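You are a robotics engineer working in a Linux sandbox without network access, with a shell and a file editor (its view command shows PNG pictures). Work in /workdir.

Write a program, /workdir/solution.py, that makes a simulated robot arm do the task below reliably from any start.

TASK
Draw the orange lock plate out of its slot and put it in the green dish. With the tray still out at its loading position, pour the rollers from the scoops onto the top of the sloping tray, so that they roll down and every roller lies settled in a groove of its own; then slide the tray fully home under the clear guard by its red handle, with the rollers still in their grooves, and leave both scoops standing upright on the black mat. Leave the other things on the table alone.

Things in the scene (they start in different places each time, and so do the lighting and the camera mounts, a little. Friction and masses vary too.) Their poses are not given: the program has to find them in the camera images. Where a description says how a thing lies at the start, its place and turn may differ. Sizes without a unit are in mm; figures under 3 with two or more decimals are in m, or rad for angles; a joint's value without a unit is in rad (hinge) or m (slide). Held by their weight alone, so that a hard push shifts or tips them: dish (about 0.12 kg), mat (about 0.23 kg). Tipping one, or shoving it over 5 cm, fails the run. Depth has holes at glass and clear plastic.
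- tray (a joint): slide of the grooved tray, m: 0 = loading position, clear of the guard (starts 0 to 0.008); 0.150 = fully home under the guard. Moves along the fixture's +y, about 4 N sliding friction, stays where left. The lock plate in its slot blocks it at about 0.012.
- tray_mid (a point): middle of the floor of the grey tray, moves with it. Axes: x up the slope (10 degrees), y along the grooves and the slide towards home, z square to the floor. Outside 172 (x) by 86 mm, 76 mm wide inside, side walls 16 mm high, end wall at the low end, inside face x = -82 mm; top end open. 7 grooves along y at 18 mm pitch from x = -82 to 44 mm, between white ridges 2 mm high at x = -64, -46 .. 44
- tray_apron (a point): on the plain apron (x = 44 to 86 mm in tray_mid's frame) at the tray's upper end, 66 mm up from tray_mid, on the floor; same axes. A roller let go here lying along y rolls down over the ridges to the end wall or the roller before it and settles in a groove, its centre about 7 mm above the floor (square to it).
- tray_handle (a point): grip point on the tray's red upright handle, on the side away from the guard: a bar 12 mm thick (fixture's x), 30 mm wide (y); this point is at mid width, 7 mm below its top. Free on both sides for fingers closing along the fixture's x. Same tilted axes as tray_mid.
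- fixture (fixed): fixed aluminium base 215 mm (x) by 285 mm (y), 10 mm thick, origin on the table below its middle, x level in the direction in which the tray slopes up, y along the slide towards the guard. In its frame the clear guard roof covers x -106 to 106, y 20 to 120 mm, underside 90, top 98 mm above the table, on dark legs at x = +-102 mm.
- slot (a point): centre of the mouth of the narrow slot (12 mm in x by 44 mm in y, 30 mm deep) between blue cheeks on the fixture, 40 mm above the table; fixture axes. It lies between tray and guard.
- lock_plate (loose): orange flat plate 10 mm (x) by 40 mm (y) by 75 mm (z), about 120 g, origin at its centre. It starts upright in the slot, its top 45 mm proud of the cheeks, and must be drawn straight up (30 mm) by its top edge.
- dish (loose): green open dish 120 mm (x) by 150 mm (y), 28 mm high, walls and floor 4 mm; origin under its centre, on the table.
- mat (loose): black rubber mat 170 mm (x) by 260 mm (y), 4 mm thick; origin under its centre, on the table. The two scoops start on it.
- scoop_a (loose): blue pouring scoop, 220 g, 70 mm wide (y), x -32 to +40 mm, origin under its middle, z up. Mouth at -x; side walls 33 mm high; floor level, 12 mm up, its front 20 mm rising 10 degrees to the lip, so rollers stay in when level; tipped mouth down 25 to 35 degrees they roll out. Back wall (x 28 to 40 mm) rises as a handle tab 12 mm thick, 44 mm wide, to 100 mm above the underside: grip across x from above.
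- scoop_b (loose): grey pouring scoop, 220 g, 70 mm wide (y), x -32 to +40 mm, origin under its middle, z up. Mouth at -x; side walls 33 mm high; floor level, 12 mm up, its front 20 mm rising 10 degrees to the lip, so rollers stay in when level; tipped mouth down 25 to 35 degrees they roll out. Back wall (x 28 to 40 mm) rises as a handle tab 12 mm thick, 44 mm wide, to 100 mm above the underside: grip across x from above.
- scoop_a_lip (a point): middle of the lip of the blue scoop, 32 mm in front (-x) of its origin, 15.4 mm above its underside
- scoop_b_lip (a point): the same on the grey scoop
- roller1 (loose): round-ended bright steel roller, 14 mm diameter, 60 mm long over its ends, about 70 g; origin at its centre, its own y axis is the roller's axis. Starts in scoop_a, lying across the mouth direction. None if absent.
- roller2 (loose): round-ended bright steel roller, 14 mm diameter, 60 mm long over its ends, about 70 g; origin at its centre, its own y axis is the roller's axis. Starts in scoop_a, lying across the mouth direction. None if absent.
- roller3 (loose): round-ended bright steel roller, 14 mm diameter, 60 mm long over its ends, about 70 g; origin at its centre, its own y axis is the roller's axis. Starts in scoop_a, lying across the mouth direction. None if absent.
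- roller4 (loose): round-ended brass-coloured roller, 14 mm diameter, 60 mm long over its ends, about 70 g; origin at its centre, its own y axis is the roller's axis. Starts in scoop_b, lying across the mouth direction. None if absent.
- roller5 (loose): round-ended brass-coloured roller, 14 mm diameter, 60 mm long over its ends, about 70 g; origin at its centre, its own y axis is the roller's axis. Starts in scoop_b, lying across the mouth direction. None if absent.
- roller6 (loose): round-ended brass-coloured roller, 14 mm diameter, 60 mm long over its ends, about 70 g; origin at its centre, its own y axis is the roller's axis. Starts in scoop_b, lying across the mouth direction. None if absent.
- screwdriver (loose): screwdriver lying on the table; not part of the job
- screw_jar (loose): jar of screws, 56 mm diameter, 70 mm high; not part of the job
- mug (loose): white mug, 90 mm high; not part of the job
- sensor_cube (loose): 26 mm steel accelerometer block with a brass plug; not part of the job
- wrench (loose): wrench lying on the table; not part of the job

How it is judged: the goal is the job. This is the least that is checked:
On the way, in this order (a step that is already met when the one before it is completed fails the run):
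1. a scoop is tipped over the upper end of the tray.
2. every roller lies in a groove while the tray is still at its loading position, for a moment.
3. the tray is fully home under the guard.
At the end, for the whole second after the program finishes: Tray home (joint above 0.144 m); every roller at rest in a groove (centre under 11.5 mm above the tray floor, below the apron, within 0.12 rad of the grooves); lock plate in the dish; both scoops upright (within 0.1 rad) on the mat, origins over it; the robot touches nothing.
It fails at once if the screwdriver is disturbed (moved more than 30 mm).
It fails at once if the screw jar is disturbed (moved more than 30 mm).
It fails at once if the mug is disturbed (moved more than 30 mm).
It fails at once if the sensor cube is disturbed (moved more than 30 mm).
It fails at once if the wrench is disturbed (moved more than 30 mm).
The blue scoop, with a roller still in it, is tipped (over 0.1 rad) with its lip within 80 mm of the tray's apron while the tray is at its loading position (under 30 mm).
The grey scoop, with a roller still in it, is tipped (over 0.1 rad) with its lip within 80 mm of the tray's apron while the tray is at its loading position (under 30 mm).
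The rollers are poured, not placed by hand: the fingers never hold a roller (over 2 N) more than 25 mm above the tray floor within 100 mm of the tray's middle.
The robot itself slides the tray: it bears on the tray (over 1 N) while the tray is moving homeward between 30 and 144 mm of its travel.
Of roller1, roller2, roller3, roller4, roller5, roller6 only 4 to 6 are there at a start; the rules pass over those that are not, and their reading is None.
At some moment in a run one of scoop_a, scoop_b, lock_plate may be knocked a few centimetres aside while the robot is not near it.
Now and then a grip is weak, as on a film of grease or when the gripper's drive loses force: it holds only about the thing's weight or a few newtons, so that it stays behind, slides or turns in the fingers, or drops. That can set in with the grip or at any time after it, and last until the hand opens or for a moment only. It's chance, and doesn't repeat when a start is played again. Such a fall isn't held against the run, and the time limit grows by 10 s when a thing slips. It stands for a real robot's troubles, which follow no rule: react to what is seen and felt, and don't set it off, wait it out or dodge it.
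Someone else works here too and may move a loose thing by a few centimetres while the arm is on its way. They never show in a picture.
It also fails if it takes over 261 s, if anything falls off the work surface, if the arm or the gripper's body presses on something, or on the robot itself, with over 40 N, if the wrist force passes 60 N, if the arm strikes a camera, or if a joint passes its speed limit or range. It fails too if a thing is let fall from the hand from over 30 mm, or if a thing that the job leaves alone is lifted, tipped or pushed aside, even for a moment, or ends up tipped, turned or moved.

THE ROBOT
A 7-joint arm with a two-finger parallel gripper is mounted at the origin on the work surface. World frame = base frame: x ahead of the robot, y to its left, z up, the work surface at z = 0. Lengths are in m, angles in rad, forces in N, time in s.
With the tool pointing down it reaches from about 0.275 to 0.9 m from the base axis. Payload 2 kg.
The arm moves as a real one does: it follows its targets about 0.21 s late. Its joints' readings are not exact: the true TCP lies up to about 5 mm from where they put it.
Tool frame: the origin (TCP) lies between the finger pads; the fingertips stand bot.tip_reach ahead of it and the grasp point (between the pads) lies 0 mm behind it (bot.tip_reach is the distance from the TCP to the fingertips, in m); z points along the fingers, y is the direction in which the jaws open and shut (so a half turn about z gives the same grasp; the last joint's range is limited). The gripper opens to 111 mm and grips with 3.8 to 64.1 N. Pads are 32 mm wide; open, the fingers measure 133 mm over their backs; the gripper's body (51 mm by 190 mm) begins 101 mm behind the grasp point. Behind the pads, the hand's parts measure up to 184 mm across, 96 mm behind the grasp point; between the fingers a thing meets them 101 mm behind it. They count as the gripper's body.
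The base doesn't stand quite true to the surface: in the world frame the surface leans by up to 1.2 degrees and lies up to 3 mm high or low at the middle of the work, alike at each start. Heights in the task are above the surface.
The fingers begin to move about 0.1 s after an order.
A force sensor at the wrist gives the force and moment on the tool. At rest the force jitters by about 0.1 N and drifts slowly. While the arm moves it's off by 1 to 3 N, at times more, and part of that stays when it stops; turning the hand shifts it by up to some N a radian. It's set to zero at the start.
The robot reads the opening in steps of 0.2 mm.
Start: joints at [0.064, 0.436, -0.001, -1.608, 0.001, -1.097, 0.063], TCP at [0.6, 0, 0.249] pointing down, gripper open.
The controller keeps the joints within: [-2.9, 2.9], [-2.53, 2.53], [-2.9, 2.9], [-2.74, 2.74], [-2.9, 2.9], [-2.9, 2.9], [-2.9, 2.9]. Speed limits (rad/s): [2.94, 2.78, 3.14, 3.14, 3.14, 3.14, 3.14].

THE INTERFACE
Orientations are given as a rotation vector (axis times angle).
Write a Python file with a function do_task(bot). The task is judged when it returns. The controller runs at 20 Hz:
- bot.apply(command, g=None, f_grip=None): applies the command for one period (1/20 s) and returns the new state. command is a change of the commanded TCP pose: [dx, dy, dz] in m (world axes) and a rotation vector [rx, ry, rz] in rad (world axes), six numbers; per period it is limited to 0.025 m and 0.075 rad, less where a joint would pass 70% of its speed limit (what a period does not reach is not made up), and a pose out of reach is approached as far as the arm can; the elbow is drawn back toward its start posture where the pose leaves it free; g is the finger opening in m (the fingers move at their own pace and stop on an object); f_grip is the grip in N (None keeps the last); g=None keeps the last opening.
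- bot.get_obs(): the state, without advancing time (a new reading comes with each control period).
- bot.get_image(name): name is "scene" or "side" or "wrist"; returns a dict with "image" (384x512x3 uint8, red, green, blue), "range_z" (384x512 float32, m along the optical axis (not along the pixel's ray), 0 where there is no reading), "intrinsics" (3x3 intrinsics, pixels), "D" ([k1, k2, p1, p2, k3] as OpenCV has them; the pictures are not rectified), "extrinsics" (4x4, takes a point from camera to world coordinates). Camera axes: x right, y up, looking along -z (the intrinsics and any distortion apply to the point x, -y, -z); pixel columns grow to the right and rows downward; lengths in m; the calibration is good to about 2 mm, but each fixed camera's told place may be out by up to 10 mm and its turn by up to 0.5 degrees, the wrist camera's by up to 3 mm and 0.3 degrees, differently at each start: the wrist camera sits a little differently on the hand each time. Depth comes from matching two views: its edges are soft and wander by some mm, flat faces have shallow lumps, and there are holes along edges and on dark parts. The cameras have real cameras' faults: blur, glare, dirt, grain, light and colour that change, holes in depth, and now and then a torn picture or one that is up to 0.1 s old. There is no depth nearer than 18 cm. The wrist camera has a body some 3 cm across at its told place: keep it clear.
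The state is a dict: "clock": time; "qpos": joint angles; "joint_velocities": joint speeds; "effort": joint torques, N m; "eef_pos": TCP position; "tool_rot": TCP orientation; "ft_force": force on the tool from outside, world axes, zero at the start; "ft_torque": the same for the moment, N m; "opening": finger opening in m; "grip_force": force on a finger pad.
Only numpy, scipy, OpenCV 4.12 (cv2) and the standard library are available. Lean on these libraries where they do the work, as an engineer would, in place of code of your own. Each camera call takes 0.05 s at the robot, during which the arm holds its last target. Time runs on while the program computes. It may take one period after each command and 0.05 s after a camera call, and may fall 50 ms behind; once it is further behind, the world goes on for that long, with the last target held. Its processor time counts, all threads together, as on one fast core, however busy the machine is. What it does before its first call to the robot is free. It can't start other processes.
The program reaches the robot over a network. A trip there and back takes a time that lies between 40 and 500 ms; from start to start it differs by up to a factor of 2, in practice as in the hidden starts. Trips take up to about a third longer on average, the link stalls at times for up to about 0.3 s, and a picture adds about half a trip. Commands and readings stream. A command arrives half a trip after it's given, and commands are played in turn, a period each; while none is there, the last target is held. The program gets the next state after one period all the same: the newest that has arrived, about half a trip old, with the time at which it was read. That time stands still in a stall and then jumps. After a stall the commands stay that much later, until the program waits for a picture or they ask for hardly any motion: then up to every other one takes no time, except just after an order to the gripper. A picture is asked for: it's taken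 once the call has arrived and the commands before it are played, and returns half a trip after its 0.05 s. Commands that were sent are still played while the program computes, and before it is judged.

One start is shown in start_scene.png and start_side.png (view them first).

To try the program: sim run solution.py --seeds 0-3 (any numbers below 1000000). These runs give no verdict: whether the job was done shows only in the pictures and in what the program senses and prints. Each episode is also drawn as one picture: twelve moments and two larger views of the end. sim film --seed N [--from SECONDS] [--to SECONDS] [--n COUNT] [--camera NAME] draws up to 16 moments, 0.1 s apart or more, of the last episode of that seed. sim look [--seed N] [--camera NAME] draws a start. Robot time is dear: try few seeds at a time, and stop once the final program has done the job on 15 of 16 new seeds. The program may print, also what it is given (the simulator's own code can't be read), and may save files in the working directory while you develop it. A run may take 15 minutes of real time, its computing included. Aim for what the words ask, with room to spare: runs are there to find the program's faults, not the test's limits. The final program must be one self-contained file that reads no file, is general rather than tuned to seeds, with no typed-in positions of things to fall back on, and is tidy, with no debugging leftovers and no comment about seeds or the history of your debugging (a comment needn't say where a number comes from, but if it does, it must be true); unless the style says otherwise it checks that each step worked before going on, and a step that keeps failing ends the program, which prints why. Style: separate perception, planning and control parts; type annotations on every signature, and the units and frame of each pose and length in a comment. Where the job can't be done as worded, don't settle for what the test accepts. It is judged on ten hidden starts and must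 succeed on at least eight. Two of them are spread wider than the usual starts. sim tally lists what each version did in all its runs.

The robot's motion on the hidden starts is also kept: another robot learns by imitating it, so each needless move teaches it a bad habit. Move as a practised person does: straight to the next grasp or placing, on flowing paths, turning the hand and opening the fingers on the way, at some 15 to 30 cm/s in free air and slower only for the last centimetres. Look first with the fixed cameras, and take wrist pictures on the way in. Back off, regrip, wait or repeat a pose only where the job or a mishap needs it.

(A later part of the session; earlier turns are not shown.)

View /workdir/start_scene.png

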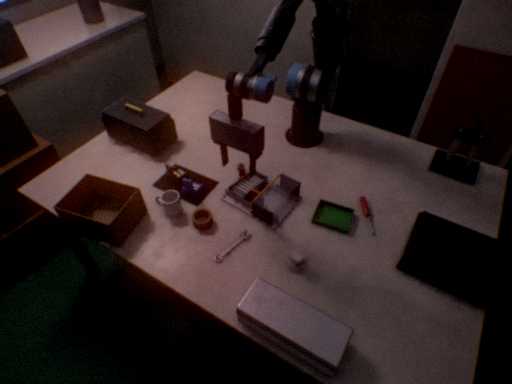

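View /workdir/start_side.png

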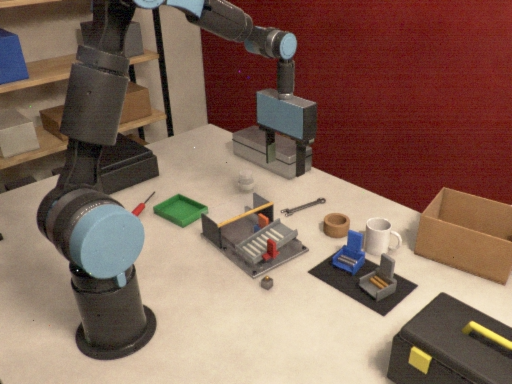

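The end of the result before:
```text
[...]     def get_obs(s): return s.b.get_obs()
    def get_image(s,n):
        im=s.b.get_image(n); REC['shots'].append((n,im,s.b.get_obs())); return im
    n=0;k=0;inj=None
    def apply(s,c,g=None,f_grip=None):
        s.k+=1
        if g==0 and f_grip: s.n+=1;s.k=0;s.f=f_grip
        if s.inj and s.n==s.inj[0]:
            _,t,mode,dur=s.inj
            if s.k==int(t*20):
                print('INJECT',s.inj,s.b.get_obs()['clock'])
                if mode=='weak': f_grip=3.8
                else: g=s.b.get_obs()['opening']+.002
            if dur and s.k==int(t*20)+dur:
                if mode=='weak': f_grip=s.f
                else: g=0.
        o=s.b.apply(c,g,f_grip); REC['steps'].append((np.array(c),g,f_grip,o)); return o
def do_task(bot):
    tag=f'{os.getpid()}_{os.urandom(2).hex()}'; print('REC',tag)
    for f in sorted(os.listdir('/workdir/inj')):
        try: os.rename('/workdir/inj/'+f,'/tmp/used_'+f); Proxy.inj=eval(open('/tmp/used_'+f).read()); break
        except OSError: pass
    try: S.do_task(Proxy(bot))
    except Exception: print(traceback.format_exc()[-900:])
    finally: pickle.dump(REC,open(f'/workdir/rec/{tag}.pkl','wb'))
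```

```bash
cd /workdir && sed -n 155,270p src/20_perc.py; cat last.txt | tail -150; ls pics | tail -30
```

```bash
cd /workdir && sim tally; cat shots.py t5.py
```

```text
    inside = ((cells >= 0) & (cells < size)).all(axis=1)
    grid = np.full(size, -np.inf, np.float32)
    np.maximum.at(grid, tuple(cells[inside].T), values[inside].astype(np.float32))
    seen = sliding_window_view(np.isfinite(grid).astype(np.float32), 2 * steps + 1)
    grids = sliding_window_view(grid / np.float32(tolerance), 2 * steps + 1)
    wanted = (template.values / np.float32(tolerance))[:, None, None]
    tie_break = 0.05 * cell * np.hypot(*np.ogrid[-steps[0]:steps[0] + 1, -steps[1]:steps[1] + 1])
    best = (centre, 0.0, -np.inf)
    for yaw in yaws:
        at = tuple(np.rint(template.places @ turn(z=yaw)[:2, :2].T / cell).astype(int).T + border)
        votes = 1.5 * np.maximum(1 - np.square(grids[at] - wanted), 0) - (0.5 + unseen) * seen[at]
        scores = np.tensordot(template.weights, votes, 1) + unseen - tie_break
        peak = np.unravel_index(scores.argmax(), scores.shape)
        if scores[peak] > best[2]:
            best = (centre + (np.array(peak) - steps) * cell, float(yaw), float(scores[peak]))
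    return best


def match_heights(view: View, template: Template, cell: float, centre: Array, reach: Array,
                  yaws: Array, base: float = 0.0, skip: Sequence[Pose] = ()) -> tuple[Pose, float]:
    """Rough pose and score of a thing that stands `base` m above the table, leaving out what
    lies close round the poses in `skip`."""
    use = view.valid & (view.height < TALLEST)
    for pose in skip:
        use &= np.linalg.norm(view.points[..., :2] - pose[:2, 3], axis=-1) > 0.055
    xy, yaw, score = match_template(template, view.points[use][:, :2], view.height[use] - base,
                                    0.010 + 2 * view.noise, cell, centre, reach, yaws)
    return view.on_table(xy, yaw, base), score


STANDING = (0, 1, 2, 5)         # free axes in a fit: x, y, z, then turns about them
FLOATING = (0, 1, 2, 3, 4, 5)


def fit_shape(view: View, shape: Shape, guess: Pose, free: Sequence[int] = STANDING,
              around: Shape = (), ground: float = 0.0) -> tuple[Pose, float]:
    """Refine a pose by comparing the depth picture with a rendering of the shape, its edges
    softened like the camera's. `around` (world frame) and the level `ground` m above the
    table form the backdrop. Returns the pose and the share of the thing's pixels that agree."""
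    backdrop, backdrop_vague = view.render(around)
    backdrop = np.minimum(backdrop, view.level_depth(ground))
    area = view.window(carry(guess, np.vstack([part.corners() for part in shape])), 12)
    valid = view.valid[area].astype(np.float32)
    if min(valid.shape) < 8:
        return guess, 0.0
    rays, measured, kernel = view.rays[area], view.depth[area] * valid, np.ones((3, 3), np.uint8)
    pose, agreement = guess, 0.0
    for blur, scale in ((3, 5), (3, 4), (2, 3), (2, 3), (1, 2), (1, 2), (0.7, 1.5), (0.7, 1.5)):
        depth, vague = view.render(placed(pose, shape))
        own = (depth < backdrop)[area]
        vague = np.where(own, vague[area], backdrop_vague[area])
        model = cv2.GaussianBlur(np.minimum(depth, backdrop)[area], (0, 0), 0.8)
        excess = (cv2.GaussianBlur(measured - model * valid, (0, 0), blur)
                  / np.maximum(cv2.GaussianBlur(valid, (0, 0), blur), 1e-3))
        model = cv2.GaussianBlur(model, (0, 0), blur)
        use = (cv2.dilate(own.astype(np.uint8), kernel, iterations=int(blur) + 2) > 0) & ~vague & (valid > 0)
        if use.sum() < 40:
            return pose, 0.0
        surface = rays * model[..., None]
        normals = np.cross(*(slopes[use] for slopes in np.gradient(surface, axis=(0, 1))))
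        normals /= np.linalg.norm(normals, axis=1, keepdims=True)
        errors = (normals * rays[use]).sum(axis=1) * excess[use]
        camera = inverse(pose) @ view.camera
        points, normals = carry(camera, surface[use]), normals @ camera[:3, :3].T
        terms = np.c_[normals, np.cross(points, normals)][:, free]
        weighted = terms / (1 + (errors / (scale * view.noise)) ** 2)[:, None] ** 2
        damping = np.diag(np.array([2, 2, 2, 0.004, 0.004, 0.004])[list(free)])
        move = np.zeros(6)
        move[list(free)] = np.linalg.solve(weighted.T @ terms + damping, weighted.T @ errors)
        pose = pose @ shift(*move[:3]) @ turn(*move[3:])
        agreement = float(np.mean(np.abs(errors[own[use]]) < 3 * view.noise)) if own[use].any() else 0.0
    return pose, agreement


def patch_template(half: Array, pitch: float) -> Template:
    """A flat rectangle of half sizes `half` (m): 1 inside, 0 in a border round it."""
    axes = [np.r_[np.arange(size - 0.004, 0.0, -pitch), size + 0.004, size + 0.018] for size in half]
    places = np.dstack(np.meshgrid(*[np.r_[-axis, axis] for axis in axes])).reshape(-1, 2)
    inside = (np.abs(places) < half).all(axis=1).astype(np.float32)
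    return Template(places, inside, np.full(len(places), 1 / len(places), np.float32))


def match_patch(view: View, template: Template, marked: Array, top: float, cell: float,
                centre: Array, reach: Array, yaws: Array, unseen: float = 0.0) -> tuple[Pose, float]:
    """Rough pose and score of a low thing, `top` m high, from the pixels marked as its colour."""
    use = view.clear & (~view.valid | (np.abs(view.height - top / 2) < top / 2 + 3 * view.noise))
    points = carry(view.camera, view.rays[use] * view.level_depth(top / 2)[use][:, None])
    xy, yaw, score = match_template(template, points[:, :2], marked[use], 0.5, cell,
                                    centre, reach, yaws, unseen)
    return view.on_table(xy, yaw), score


def fan(middle: float, spread: float, step: float) -> Array:
    """Headings (rad) about `middle` (rad); `spread` and `step` are in degrees."""
    return middle + np.radians(np.arange(-spread, spread + 1e-6, step))


def square(half: float) -> Array:
    return np.array([half, half])


STATION_TEMPLATE = height_template(STATION, 0.018, 0.020)
SCOOP_TEMPLATE = height_template(SCOOP, 0.007, 0.012)
DISH_TEMPLATE = height_template(DISH, 0.0083, 0.008)
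MAT_PATCH = patch_template(MAT_HALF, 0.018)
DISH_PATCH = patch_template(DISH_HALF, 0.017)


def is_dark(view: View) -> Array:
    return view.balanced_colour().mean(axis=-1) < 0.45


def is_green(view: View) -> Array:
    red, green, blue = np.moveaxis(view.balanced_colour(), -1, 0)
    return green > 1.07 * np.maximum(red, blue) + 0.03

  printed:
    REC 28049_d08a
    survey 0.4151 0.567 0.6431
    mat 0.9468 <-5.0 5.0 -0.0 | 0.0 0.0 -6.0>
     spot scoop 0.609 <-0.9 -48.4 4.0 | -0.0 0.0 -0.0>
     spot scoop 0.5618 <-6.3 59.7 4.0 | -0.0 -0.0 -10.0>
    look 3.292 <-0.4 0.1 0.4 | -0.1 0.1 -0.4> [-0.0044  0.0018 -0.0013] [1.98 1.54 0.08]
    station 0.5724 0.9975 0.0006541 <646.1 163.3 -1.4 | 0.1 0.2 0.2> <-0.5 -81.4 44.9 | -0.0 -0.0 0.0>
    slotted 145
    grasp 0.009975 19.89 [-2.57  2.11  7.41]
    look 8.058 <2.7 -2.8 -0.7 | -0.0 0.1 -0.1> [-0.0041  0.0004  0.0002] [ 1.8   1.3  -1.01]
    dish 0.7412 0.9613 <442.1 417.5 0.8 | 0.1 0.2 15.3> <-3.7 -14.1 -0.1 | -0.0 0.3 0.3>
    in dish 1670
    look 14.47 <-1.7 -0.5 -0.8 | -0.0 0.1 -0.2> [-0.0053  0.0032 -0.0019] [ 2.65  1.59 -0.24]
    scoop 0.6739 0.9553 <421.5 -193.9 1.7 | 0.1 0.3 -16.5> <-2.8 -1.5 -1.4 | -0.1 0.4 0.2> <-0.3 -0.3 -0.0 | -1.1 0.3 0.1>
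    mat 0.9504 <-0.0 -0.0 -1.0 | -0.0 0.4 -0.0>
    in scoop 983 3.021
    grasp 0.0119 32.01 [-0.17  3.6  10.8 ]
    look 19.57 <1.5 0.4 -2.6 | 0.1 0.1 0.1> [-0.0059  0.0028 -0.0019] [ 1.85  1.94 -4.  ]
    held 0.9728 <1.9 -0.1 -0.5 | -0.3 -0.3 -0.0>
    in scoop 1778 2.717
    grip <-0.2 -1.5 0.3 | 0.3 0.3 0.0> 31.99
    tray 0.9924 <-1.2 0.0 -0.8 | -0.0 0.0 0.0>
    INJECT (2, 4.4, 'open', 5) 20.525
    look 25.8 <-1.8 -1.9 -0.5 | 0.0 0.1 -0.1> [-0.0056  0.004  -0.0019] [ 2.24  1.55 -1.61]
    held 0.9989 <-0.3 -0.4 -8.7 | -1.2 0.2 0.4>
    in scoop 1668 0
    mat 0.9432 <0.0 -0.0 -0.2 | 0.0 0.0 0.0>
    park <-9.9 54.6 4.0 | 0.0 0.0 -10.5>
     spot scoop 0.4943 <25.8 -23.6 1.3 | 0.0 -0.5 0.0>
    mat 0.9575 <-0.0 0.0 1.3 | -0.0 -0.5 0.0>
    on mat 0.07819
    look 29.88 <-0.9 -0.8 -1.0 | 0.0 0.1 -0.0> [-0.0049  0.0051 -0.0019] [ 1.89  1.82 -0.37]
    scoop 0.4767 0.9718 <416.8 -305.2 1.3 | 0.3 0.3 -11.0> <-0.8 -3.3 -1.5 | 0.1 0.4 -7.9> <-0.4 -0.0 0.2 | -0.1 0.5 -0.0>
    mat 0.9221 <0.0 -0.0 -0.4 | 0.1 -0.0 0.0>
    in scoop 972 2.692
    grasp 0.0119 32.04 [1.96 1.98 5.81]
    look 35.23 <1.9 0.4 -2.4 | 0.1 0.1 0.1> [-0.0059  0.0031 -0.0019] [ 1.71  1.72 -4.19]
    held 0.9716 <1.9 -0.5 -1.6 | -0.1 -0.9 0.1>
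    in scoop 1786 2.628
    grip <0.4 -1.0 1.1 | 0.9 0.1 -0.1> 31.96
    tray 0.9996 <0.3 0.0 -0.0 | -0.0 0.0 0.0>
    look 41.58 <-1.6 -1.6 -0.6 | 0.0 0.1 -0.0> [-0.0055  0.0043 -0.0022] [ 2.41  1.41 -2.18]
    held 0.9894 <-0.2 0.1 0.2 | 0.5 0.5 0.1>
    in scoop 1772 0.007032
    mat 0.9489 <-0.0 0.0 0.0 | -0.0 0.0 0.0>
    park <16.5 -78.0 4.0 | 0.0 -0.0 -5.0>
     spot scoop 0.4508 <1.1 -5.9 1.6 | -0.0 -0.5 10.0>
    mat 0.945 <-0.0 0.0 1.4 | -0.0 -0.5 0.0>
    on mat 0.0515
    look 46.75 <0.9 -0.5 -1.1 | 0.0 0.1 0.0> [-0.0055  0.0032 -0.0019] [ 1.73  1.67 -0.07]
    tray 0.9952 <-0.7 0.9 -0.2 | -0.0 0.0 0.0>
    load [-74.  -60.  -46.5 -33.  -18.   -2.5] [14.08 15.69 16.16 14.93 13.97 14.1 ] [ 3.42 -2.28  1.14 -1.14 -2.28 -1.14] [2 3]
    touch 16 13.55 [2.02 2.07 4.38]
    look 51.98 <-2.9 0.3 -0.3 | -0.4 0.0 0.0> [-0.0052  0.0029 -0.0018] [1.54 1.59 0.04]
    tray 0.9894 <-0.0 -0.2 0.1 | -0.0 0.0 0.0>
    load [-73.5 -56.  -38.5 -20.5  -2.   16. ] [14.09 14.1  14.02 13.97 13.79 13.98] [ 4.56  1.14 -2.28  2.28  0.   -3.42] []
    grasp 0.0119 12 [-1.75  1.96  4.19]
    look 57.73 <-0.2 -0.3 0.8 | -0.0 0.1 -0.0> [-0.0048  0.0021 -0.0013] [ 1.63  1.15 -0.12]
    handle 154 <-1.3 -0.4 -0.0 | 0.0 0.0 0.0> 0.1491
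     spot scoop 0.527 <-2.1 17.9 -0.2 | 0.1 -0.1 -10.0>
    mat 0.9693 <-0.0 0.0 1.4 | -0.0 -0.6 0.0>
    on mat 0.07508
     spot scoop 0.5203 <1.1 -5.9 1.6 | -0.0 -0.6 10.0>
    mat 0.9693 <-0.0 0.0 1.4 | -0.0 -0.6 0.0>
    on mat 0.05157
    in dish 1642
    Done: plate in the dish, each roller in its own groove, tray home, scoops on the mat.
seed 25: ran (51.63 s, 2.01 s of it while the program computed)
  peaks (forces smoothed over 0.04 s; joint_speed as a share of its limit): {'wrist_N': 12.39, 'joint_speed': 0.59}
  printed:
    REC 28052_9f5f
    survey 0.3718 0.5862 0.7509
    mat 0.9384 <10.0 -5.0 0.0 | -0.0 -0.0 -0.0>
     spot scoop 0.452 <-18.0 -54.0 4.0 | 0.0 0.0 -0.0>
     spot scoop 0.4161 <12.0 54.0 4.0 | 0.0 0.0 -0.0>
    look 3.292 <-0.5 -0.5 -0.1 | -0.1 0.1 -0.3> [-0.0035  0.0022  0.0007] [-0.44  0.15  0.28]
    station 0.5381 0.9976 0.002459 <551.7 35.8 0.8 | 0.1 0.2 -3.0> <-0.0 -85.6 44.9 | 0.0 -0.0 0.1>
    slotted 146
    grasp 0.009975 19.93 [-2.95  2.17 10.45]
    look 8.175 <4.1 -2.4 -1.2 | 0.0 0.1 -0.1> [-0.0033  0.0001  0.0024] [-0.08  0.88 -0.76]
    dish 0.6172 0.9543 <446.6 429.4 2.8 | -0.0 0.2 -4.8> <-12.7 18.7 -9.5 | -0.4 0.1 10.2>
    in dish 2024
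    look 14.81 <-1.8 -0.7 -1.5 | -0.1 0.1 -0.1> [-0.0043  0.0028 -0.0004] [-0.25  1.   -0.34]
    scoop 0.6866 0.9652 <617.0 -255.1 2.2 | 0.2 0.2 1.7> <-4.0 -6.9 -9.4 | -0.2 0.3 3.3> <-0.5 -0.0 0.2 | -0.0 0.6 0.1>
    mat 0.9343 <-5.0 -5.1 -8.6 | -0.2 0.3 -0.0>
    in scoop 990 2.929
    grasp 0.0119 32 [-2.97  2.24 10.83]
    look 19.05 <2.6 -0.1 -1.4 | -0.1 0.1 0.1> [-0.0046  0.0026 -0.0002] [-0.17  0.39 -4.39]
    held 0.9688 <1.8 0.1 -1.4 | -0.0 -0.7 -0.1>
    in scoop 1754 2.707
    grip <-0.1 -1.1 1.0 | 0.7 0.0 0.1> 32
    tray 0.9966 <-0.6 -0.1 -1.1 | 0.0 0.0 -0.0>
    look 24.27 <-2.3 -1.3 -0.8 | -0.0 0.1 -0.0> [-0.0044  0.0032 -0.0003] [-0.06  0.41 -2.55]
    held 0.9897 <-0.4 0.1 -0.1 | -0.1 1.1 0.4>
    in scoop 1725 0
    mat 0.9379 <0.0 -0.0 -0.1 | 0.0 0.0 0.0>
    park <16.5 54.6 4.0 | -0.0 -0.0 1.7>
     spot scoop 0.4078 <-0.0 0.0 8.8 | 0.2 -0.2 0.0>
    mat 0.9193 <5.0 5.0 8.5 | 0.2 -0.2 0.0>
    on mat 0.06859
    look 28.42 <-0.9 -0.8 -0.3 | -0.2 0.1 -0.1> [-0.0044  0.004  -0.0006] [-0.55  1.06  0.24]
    scoop 0.6343 0.9809 <580.1 -364.9 1.4 | 0.2 0.3 -1.5> <-7.5 -4.6 -9.4 | -0.2 0.3 -0.9> <-0.8 -0.1 -0.0 | -0.1 0.5 0.0>
    mat 0.965 <0.0 -0.0 -0.5 | 0.0 -0.0 0.0>
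    in scoop 960 0.7313
    grasp 0.0119 32.01 [-1.57  1.28  6.22]
    INJECT (3, 1.7, 'open', 5) 31.575
    look 33.08 <2.3 0.1 -1.0 | -0.1 0.1 0.0> [-0.005   0.0032 -0.0001] [-0.08  0.52 -2.46]
    held 0.9681 <3.0 -12.8 -35.6 | -5.6 -0.4 0.5>
    in scoop 1544 1.157
    grip <6.6 -2.6 35.7 | 0.4 5.6 -0.5> 31.84
    tray 0.9806 <-0.0 -0.2 -0.1 | 0.0 0.0 -0.0>
    look 38.91 <-1.4 -0.9 -1.3 | -0.1 0.1 0.0> [-0.0043  0.0039 -0.0004] [-0.44  0.8  -2.48]
    held 0.9778 <-1.6 -0.3 0.3 | -0.5 0.5 -0.2>
    in scoop 1545 0
    mat 0.9464 <-0.0 0.0 0.2 | -0.0 -0.0 0.0>
    park <-19.8 -54.6 4.0 | -0.0 0.0 -1.5>
     spot scoop 0.5043 <5.8 6.2 8.4 | 0.1 -0.2 0.0>
    mat 0.9386 <5.0 5.0 8.6 | 0.1 -0.2 0.0>
    on mat 0.06936
    look 43.35 <1.5 -0.6 -1.1 | -0.1 0.1 0.1> [-0.0043  0.0036  0.0002] [0.11 0.88 0.24]
    tray 0.9637 <-1.1 0.6 0.3 | 0.0 0.0 -0.0>
    load [-74. -60. -47.] [13.39 15.12 15.76] [-1.14  0.    3.42] [2]
    touch 14.17 11.72 [0.53 0.83 4.63]
    look 48.3 <-2.2 0.4 0.2 | -0.5 0.1 0.0> [-0.0043  0.0033  0.0002] [-0.14  0.84 -0.09]
    tray 0.9669 <-0.4 0.1 0.1 | 0.0 0.0 -0.0>
    load [-74.5 -56.5 -38. ] [13.02 13.32 13.84] [1.14 2.28 1.14] []
    settle the rollers: only 3 of 4 rollers show in the tray
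    look 48.75 <-0.4 -0.2 0.5 | -0.3 0.1 -0.0> [-0.0044  0.0032  0.0001] [-0.29  1.07  0.43]
    tray 0.9651 <0.3 -0.2 -0.1 | 0.0 0.0 -0.0>
    load [-74.  -57.5 -38. ] [13.61 13.49 13.88] [-1.14  2.28  0.  ] []
    settle the rollers: only 3 of 4 rollers show in the tray
    look 49.21 <0.1 -0.3 -0.7 | -0.1 0.1 0.0> [-0.0042  0.0034  0.0002] [-0.37  0.92  0.43]
    tray 0.9664 <0.2 0.2 0.1 | 0.0 0.0 -0.0>
    load [-75.  -57.5 -38.5] [13.11 13.53 13.89] [ 0.    2.28 -1.14] []
    settle the rollers: only 3 of 4 rollers show in the tray
    look 49.67 <0.5 -0.2 -0.7 | -0.1 0.1 0.0> [-0.0042  0.0034  0.0002] [-0.21  0.85  0.49]
    tray 0.9687 <-0.2 0.1 -0.2 | 0.0 0.0 -0.0>
    load [-74.5 -57.  -38.5] [13.29 13.61 14.08] [ 0.    3.42 -1.14] []
    settle the rollers: only 3 of 4 rollers show in the tray
    look 50.19 <0.1 -0.4 -0.9 | -0.1 0.1 0.0> [-0.0043  0.0035  0.0002] [-0.04  0.79  0.2 ]
    tray 0.9649 <0.0 -0.2 0.1 | 0.0 0.0 -0.0>
    load [-74.5 -57.  -38.5] [13.47 12.98 13.91] [-1.14  2.28 -1.14] []
    settle the rollers: only 3 of 4 rollers show in the tray
    Stopped: could not settle the rollers in 5 tries: only 3 of 4 rollers show in the tray
seed 22 drawn, picture: /workdir/pics/film_47_22.png
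seed 23 drawn, picture: /workdir/pics/film_47_23.png
seed 24 drawn, picture: /workdir/pics/film_47_24.png
seed 25 drawn, picture: /workdir/pics/film_47_25.png
4 run
film_5_1.png
film_5_2.png
film_5_3.png
film_5_4.png
film_7_1.png
film_7_2.png
film_8_2.png
film_9_4.png
look_10.png
look_11.png
look_12.png
look_13.png
look_14.png
look_15.png
look_4.png
look_5.png
look_6.png
look_7.png
look_8.png
look_9.png
part_0_2.png
part_1_3.png
part_2_2.png
part_3_4.png
part_4_2.png
part_5_16.png
part_6_17.png
part_7_20.png
s1.png
s2.png
```

```text
version 1, probe.py: 1 runs, on seeds 0; peak wrist force 0 N, highest fall 0 mm, largest shift of a thing to be left alone 0 mm
version 2, probe.py: 4 runs, on seeds 1-4; peak wrist force 1 N, highest fall 0 mm, largest shift of a thing to be left alone 0 mm
version 3, dev.py: 8 runs, on seeds 1-3; peak wrist force 23 N, highest fall 16 mm, largest shift of a thing to be left alone 0 mm
version 4, exp1.py: 4 runs, on seeds 2-4; peak wrist force 19 N, highest fall 15 mm, largest shift of a thing to be left alone 0 mm
version 5, dev.py: 20 runs, on seeds 2-15; peak wrist force 58 N, highest fall 17 mm, largest shift of a thing to be left alone 0 mm
version 6, dev.py: 10 runs, on seeds 16-25; peak wrist force 68 N, highest fall 112 mm, largest shift of a thing to be left alone 0 mm
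The program as it stands hasn't run.
import sys
from vz import *
d=pickle.load(open(f'rec/s{sys.argv[1]}.pkl','rb'))
sh=d['shots']; idx=[int(x) for x in sys.argv[2:]] or range(2,len(sh))
ims=[]
for i in idx:
    n,im,o=sh[i]; a=pair(im,1) if len(sys.argv)>2 else im['image'][...,::-1].copy(); cv2.putText(a,f"{i} {n} {o['clock']:.1f}",(5,20),0,.6,(255,0,255),2); ims.append(a)
w=2 if len(sys.argv)>2 else 4
while len(ims)%w: ims.append(ims[0]*0)
cv2.imwrite(f'pics/s{sys.argv[1]}.png',np.vstack([np.hstack(ims[i:i+w]) for i in range(0,len(ims),w)]))
import pickle,numpy as np,sys
from dev import S
np.set_printoptions(precision=1,suppress=True,linewidth=200)
d=pickle.load(open(f'rec/s{sys.argv[1]}.pkl','rb'))
p=d['steps'][0][3]['eef_pos'].copy()
for k,(c,g,f,o) in enumerate(d['steps']):
    p=p+c[:3]
    if float(sys.argv[2])<=o['clock']<=float(sys.argv[3]): print(k,f"{o['clock']:.2f}",p*1000,(o['eef_pos']-p)*1000,o['ft_force'],np.round(o['ft_torque']*100),f"{o['opening']*1000:.1f} {o['grip_force']:.1f}",g)
```

View /workdir/pics/film_47_25.png

View /workdir/pics/film_47_22.png

View /workdir/pics/film_47_23.png

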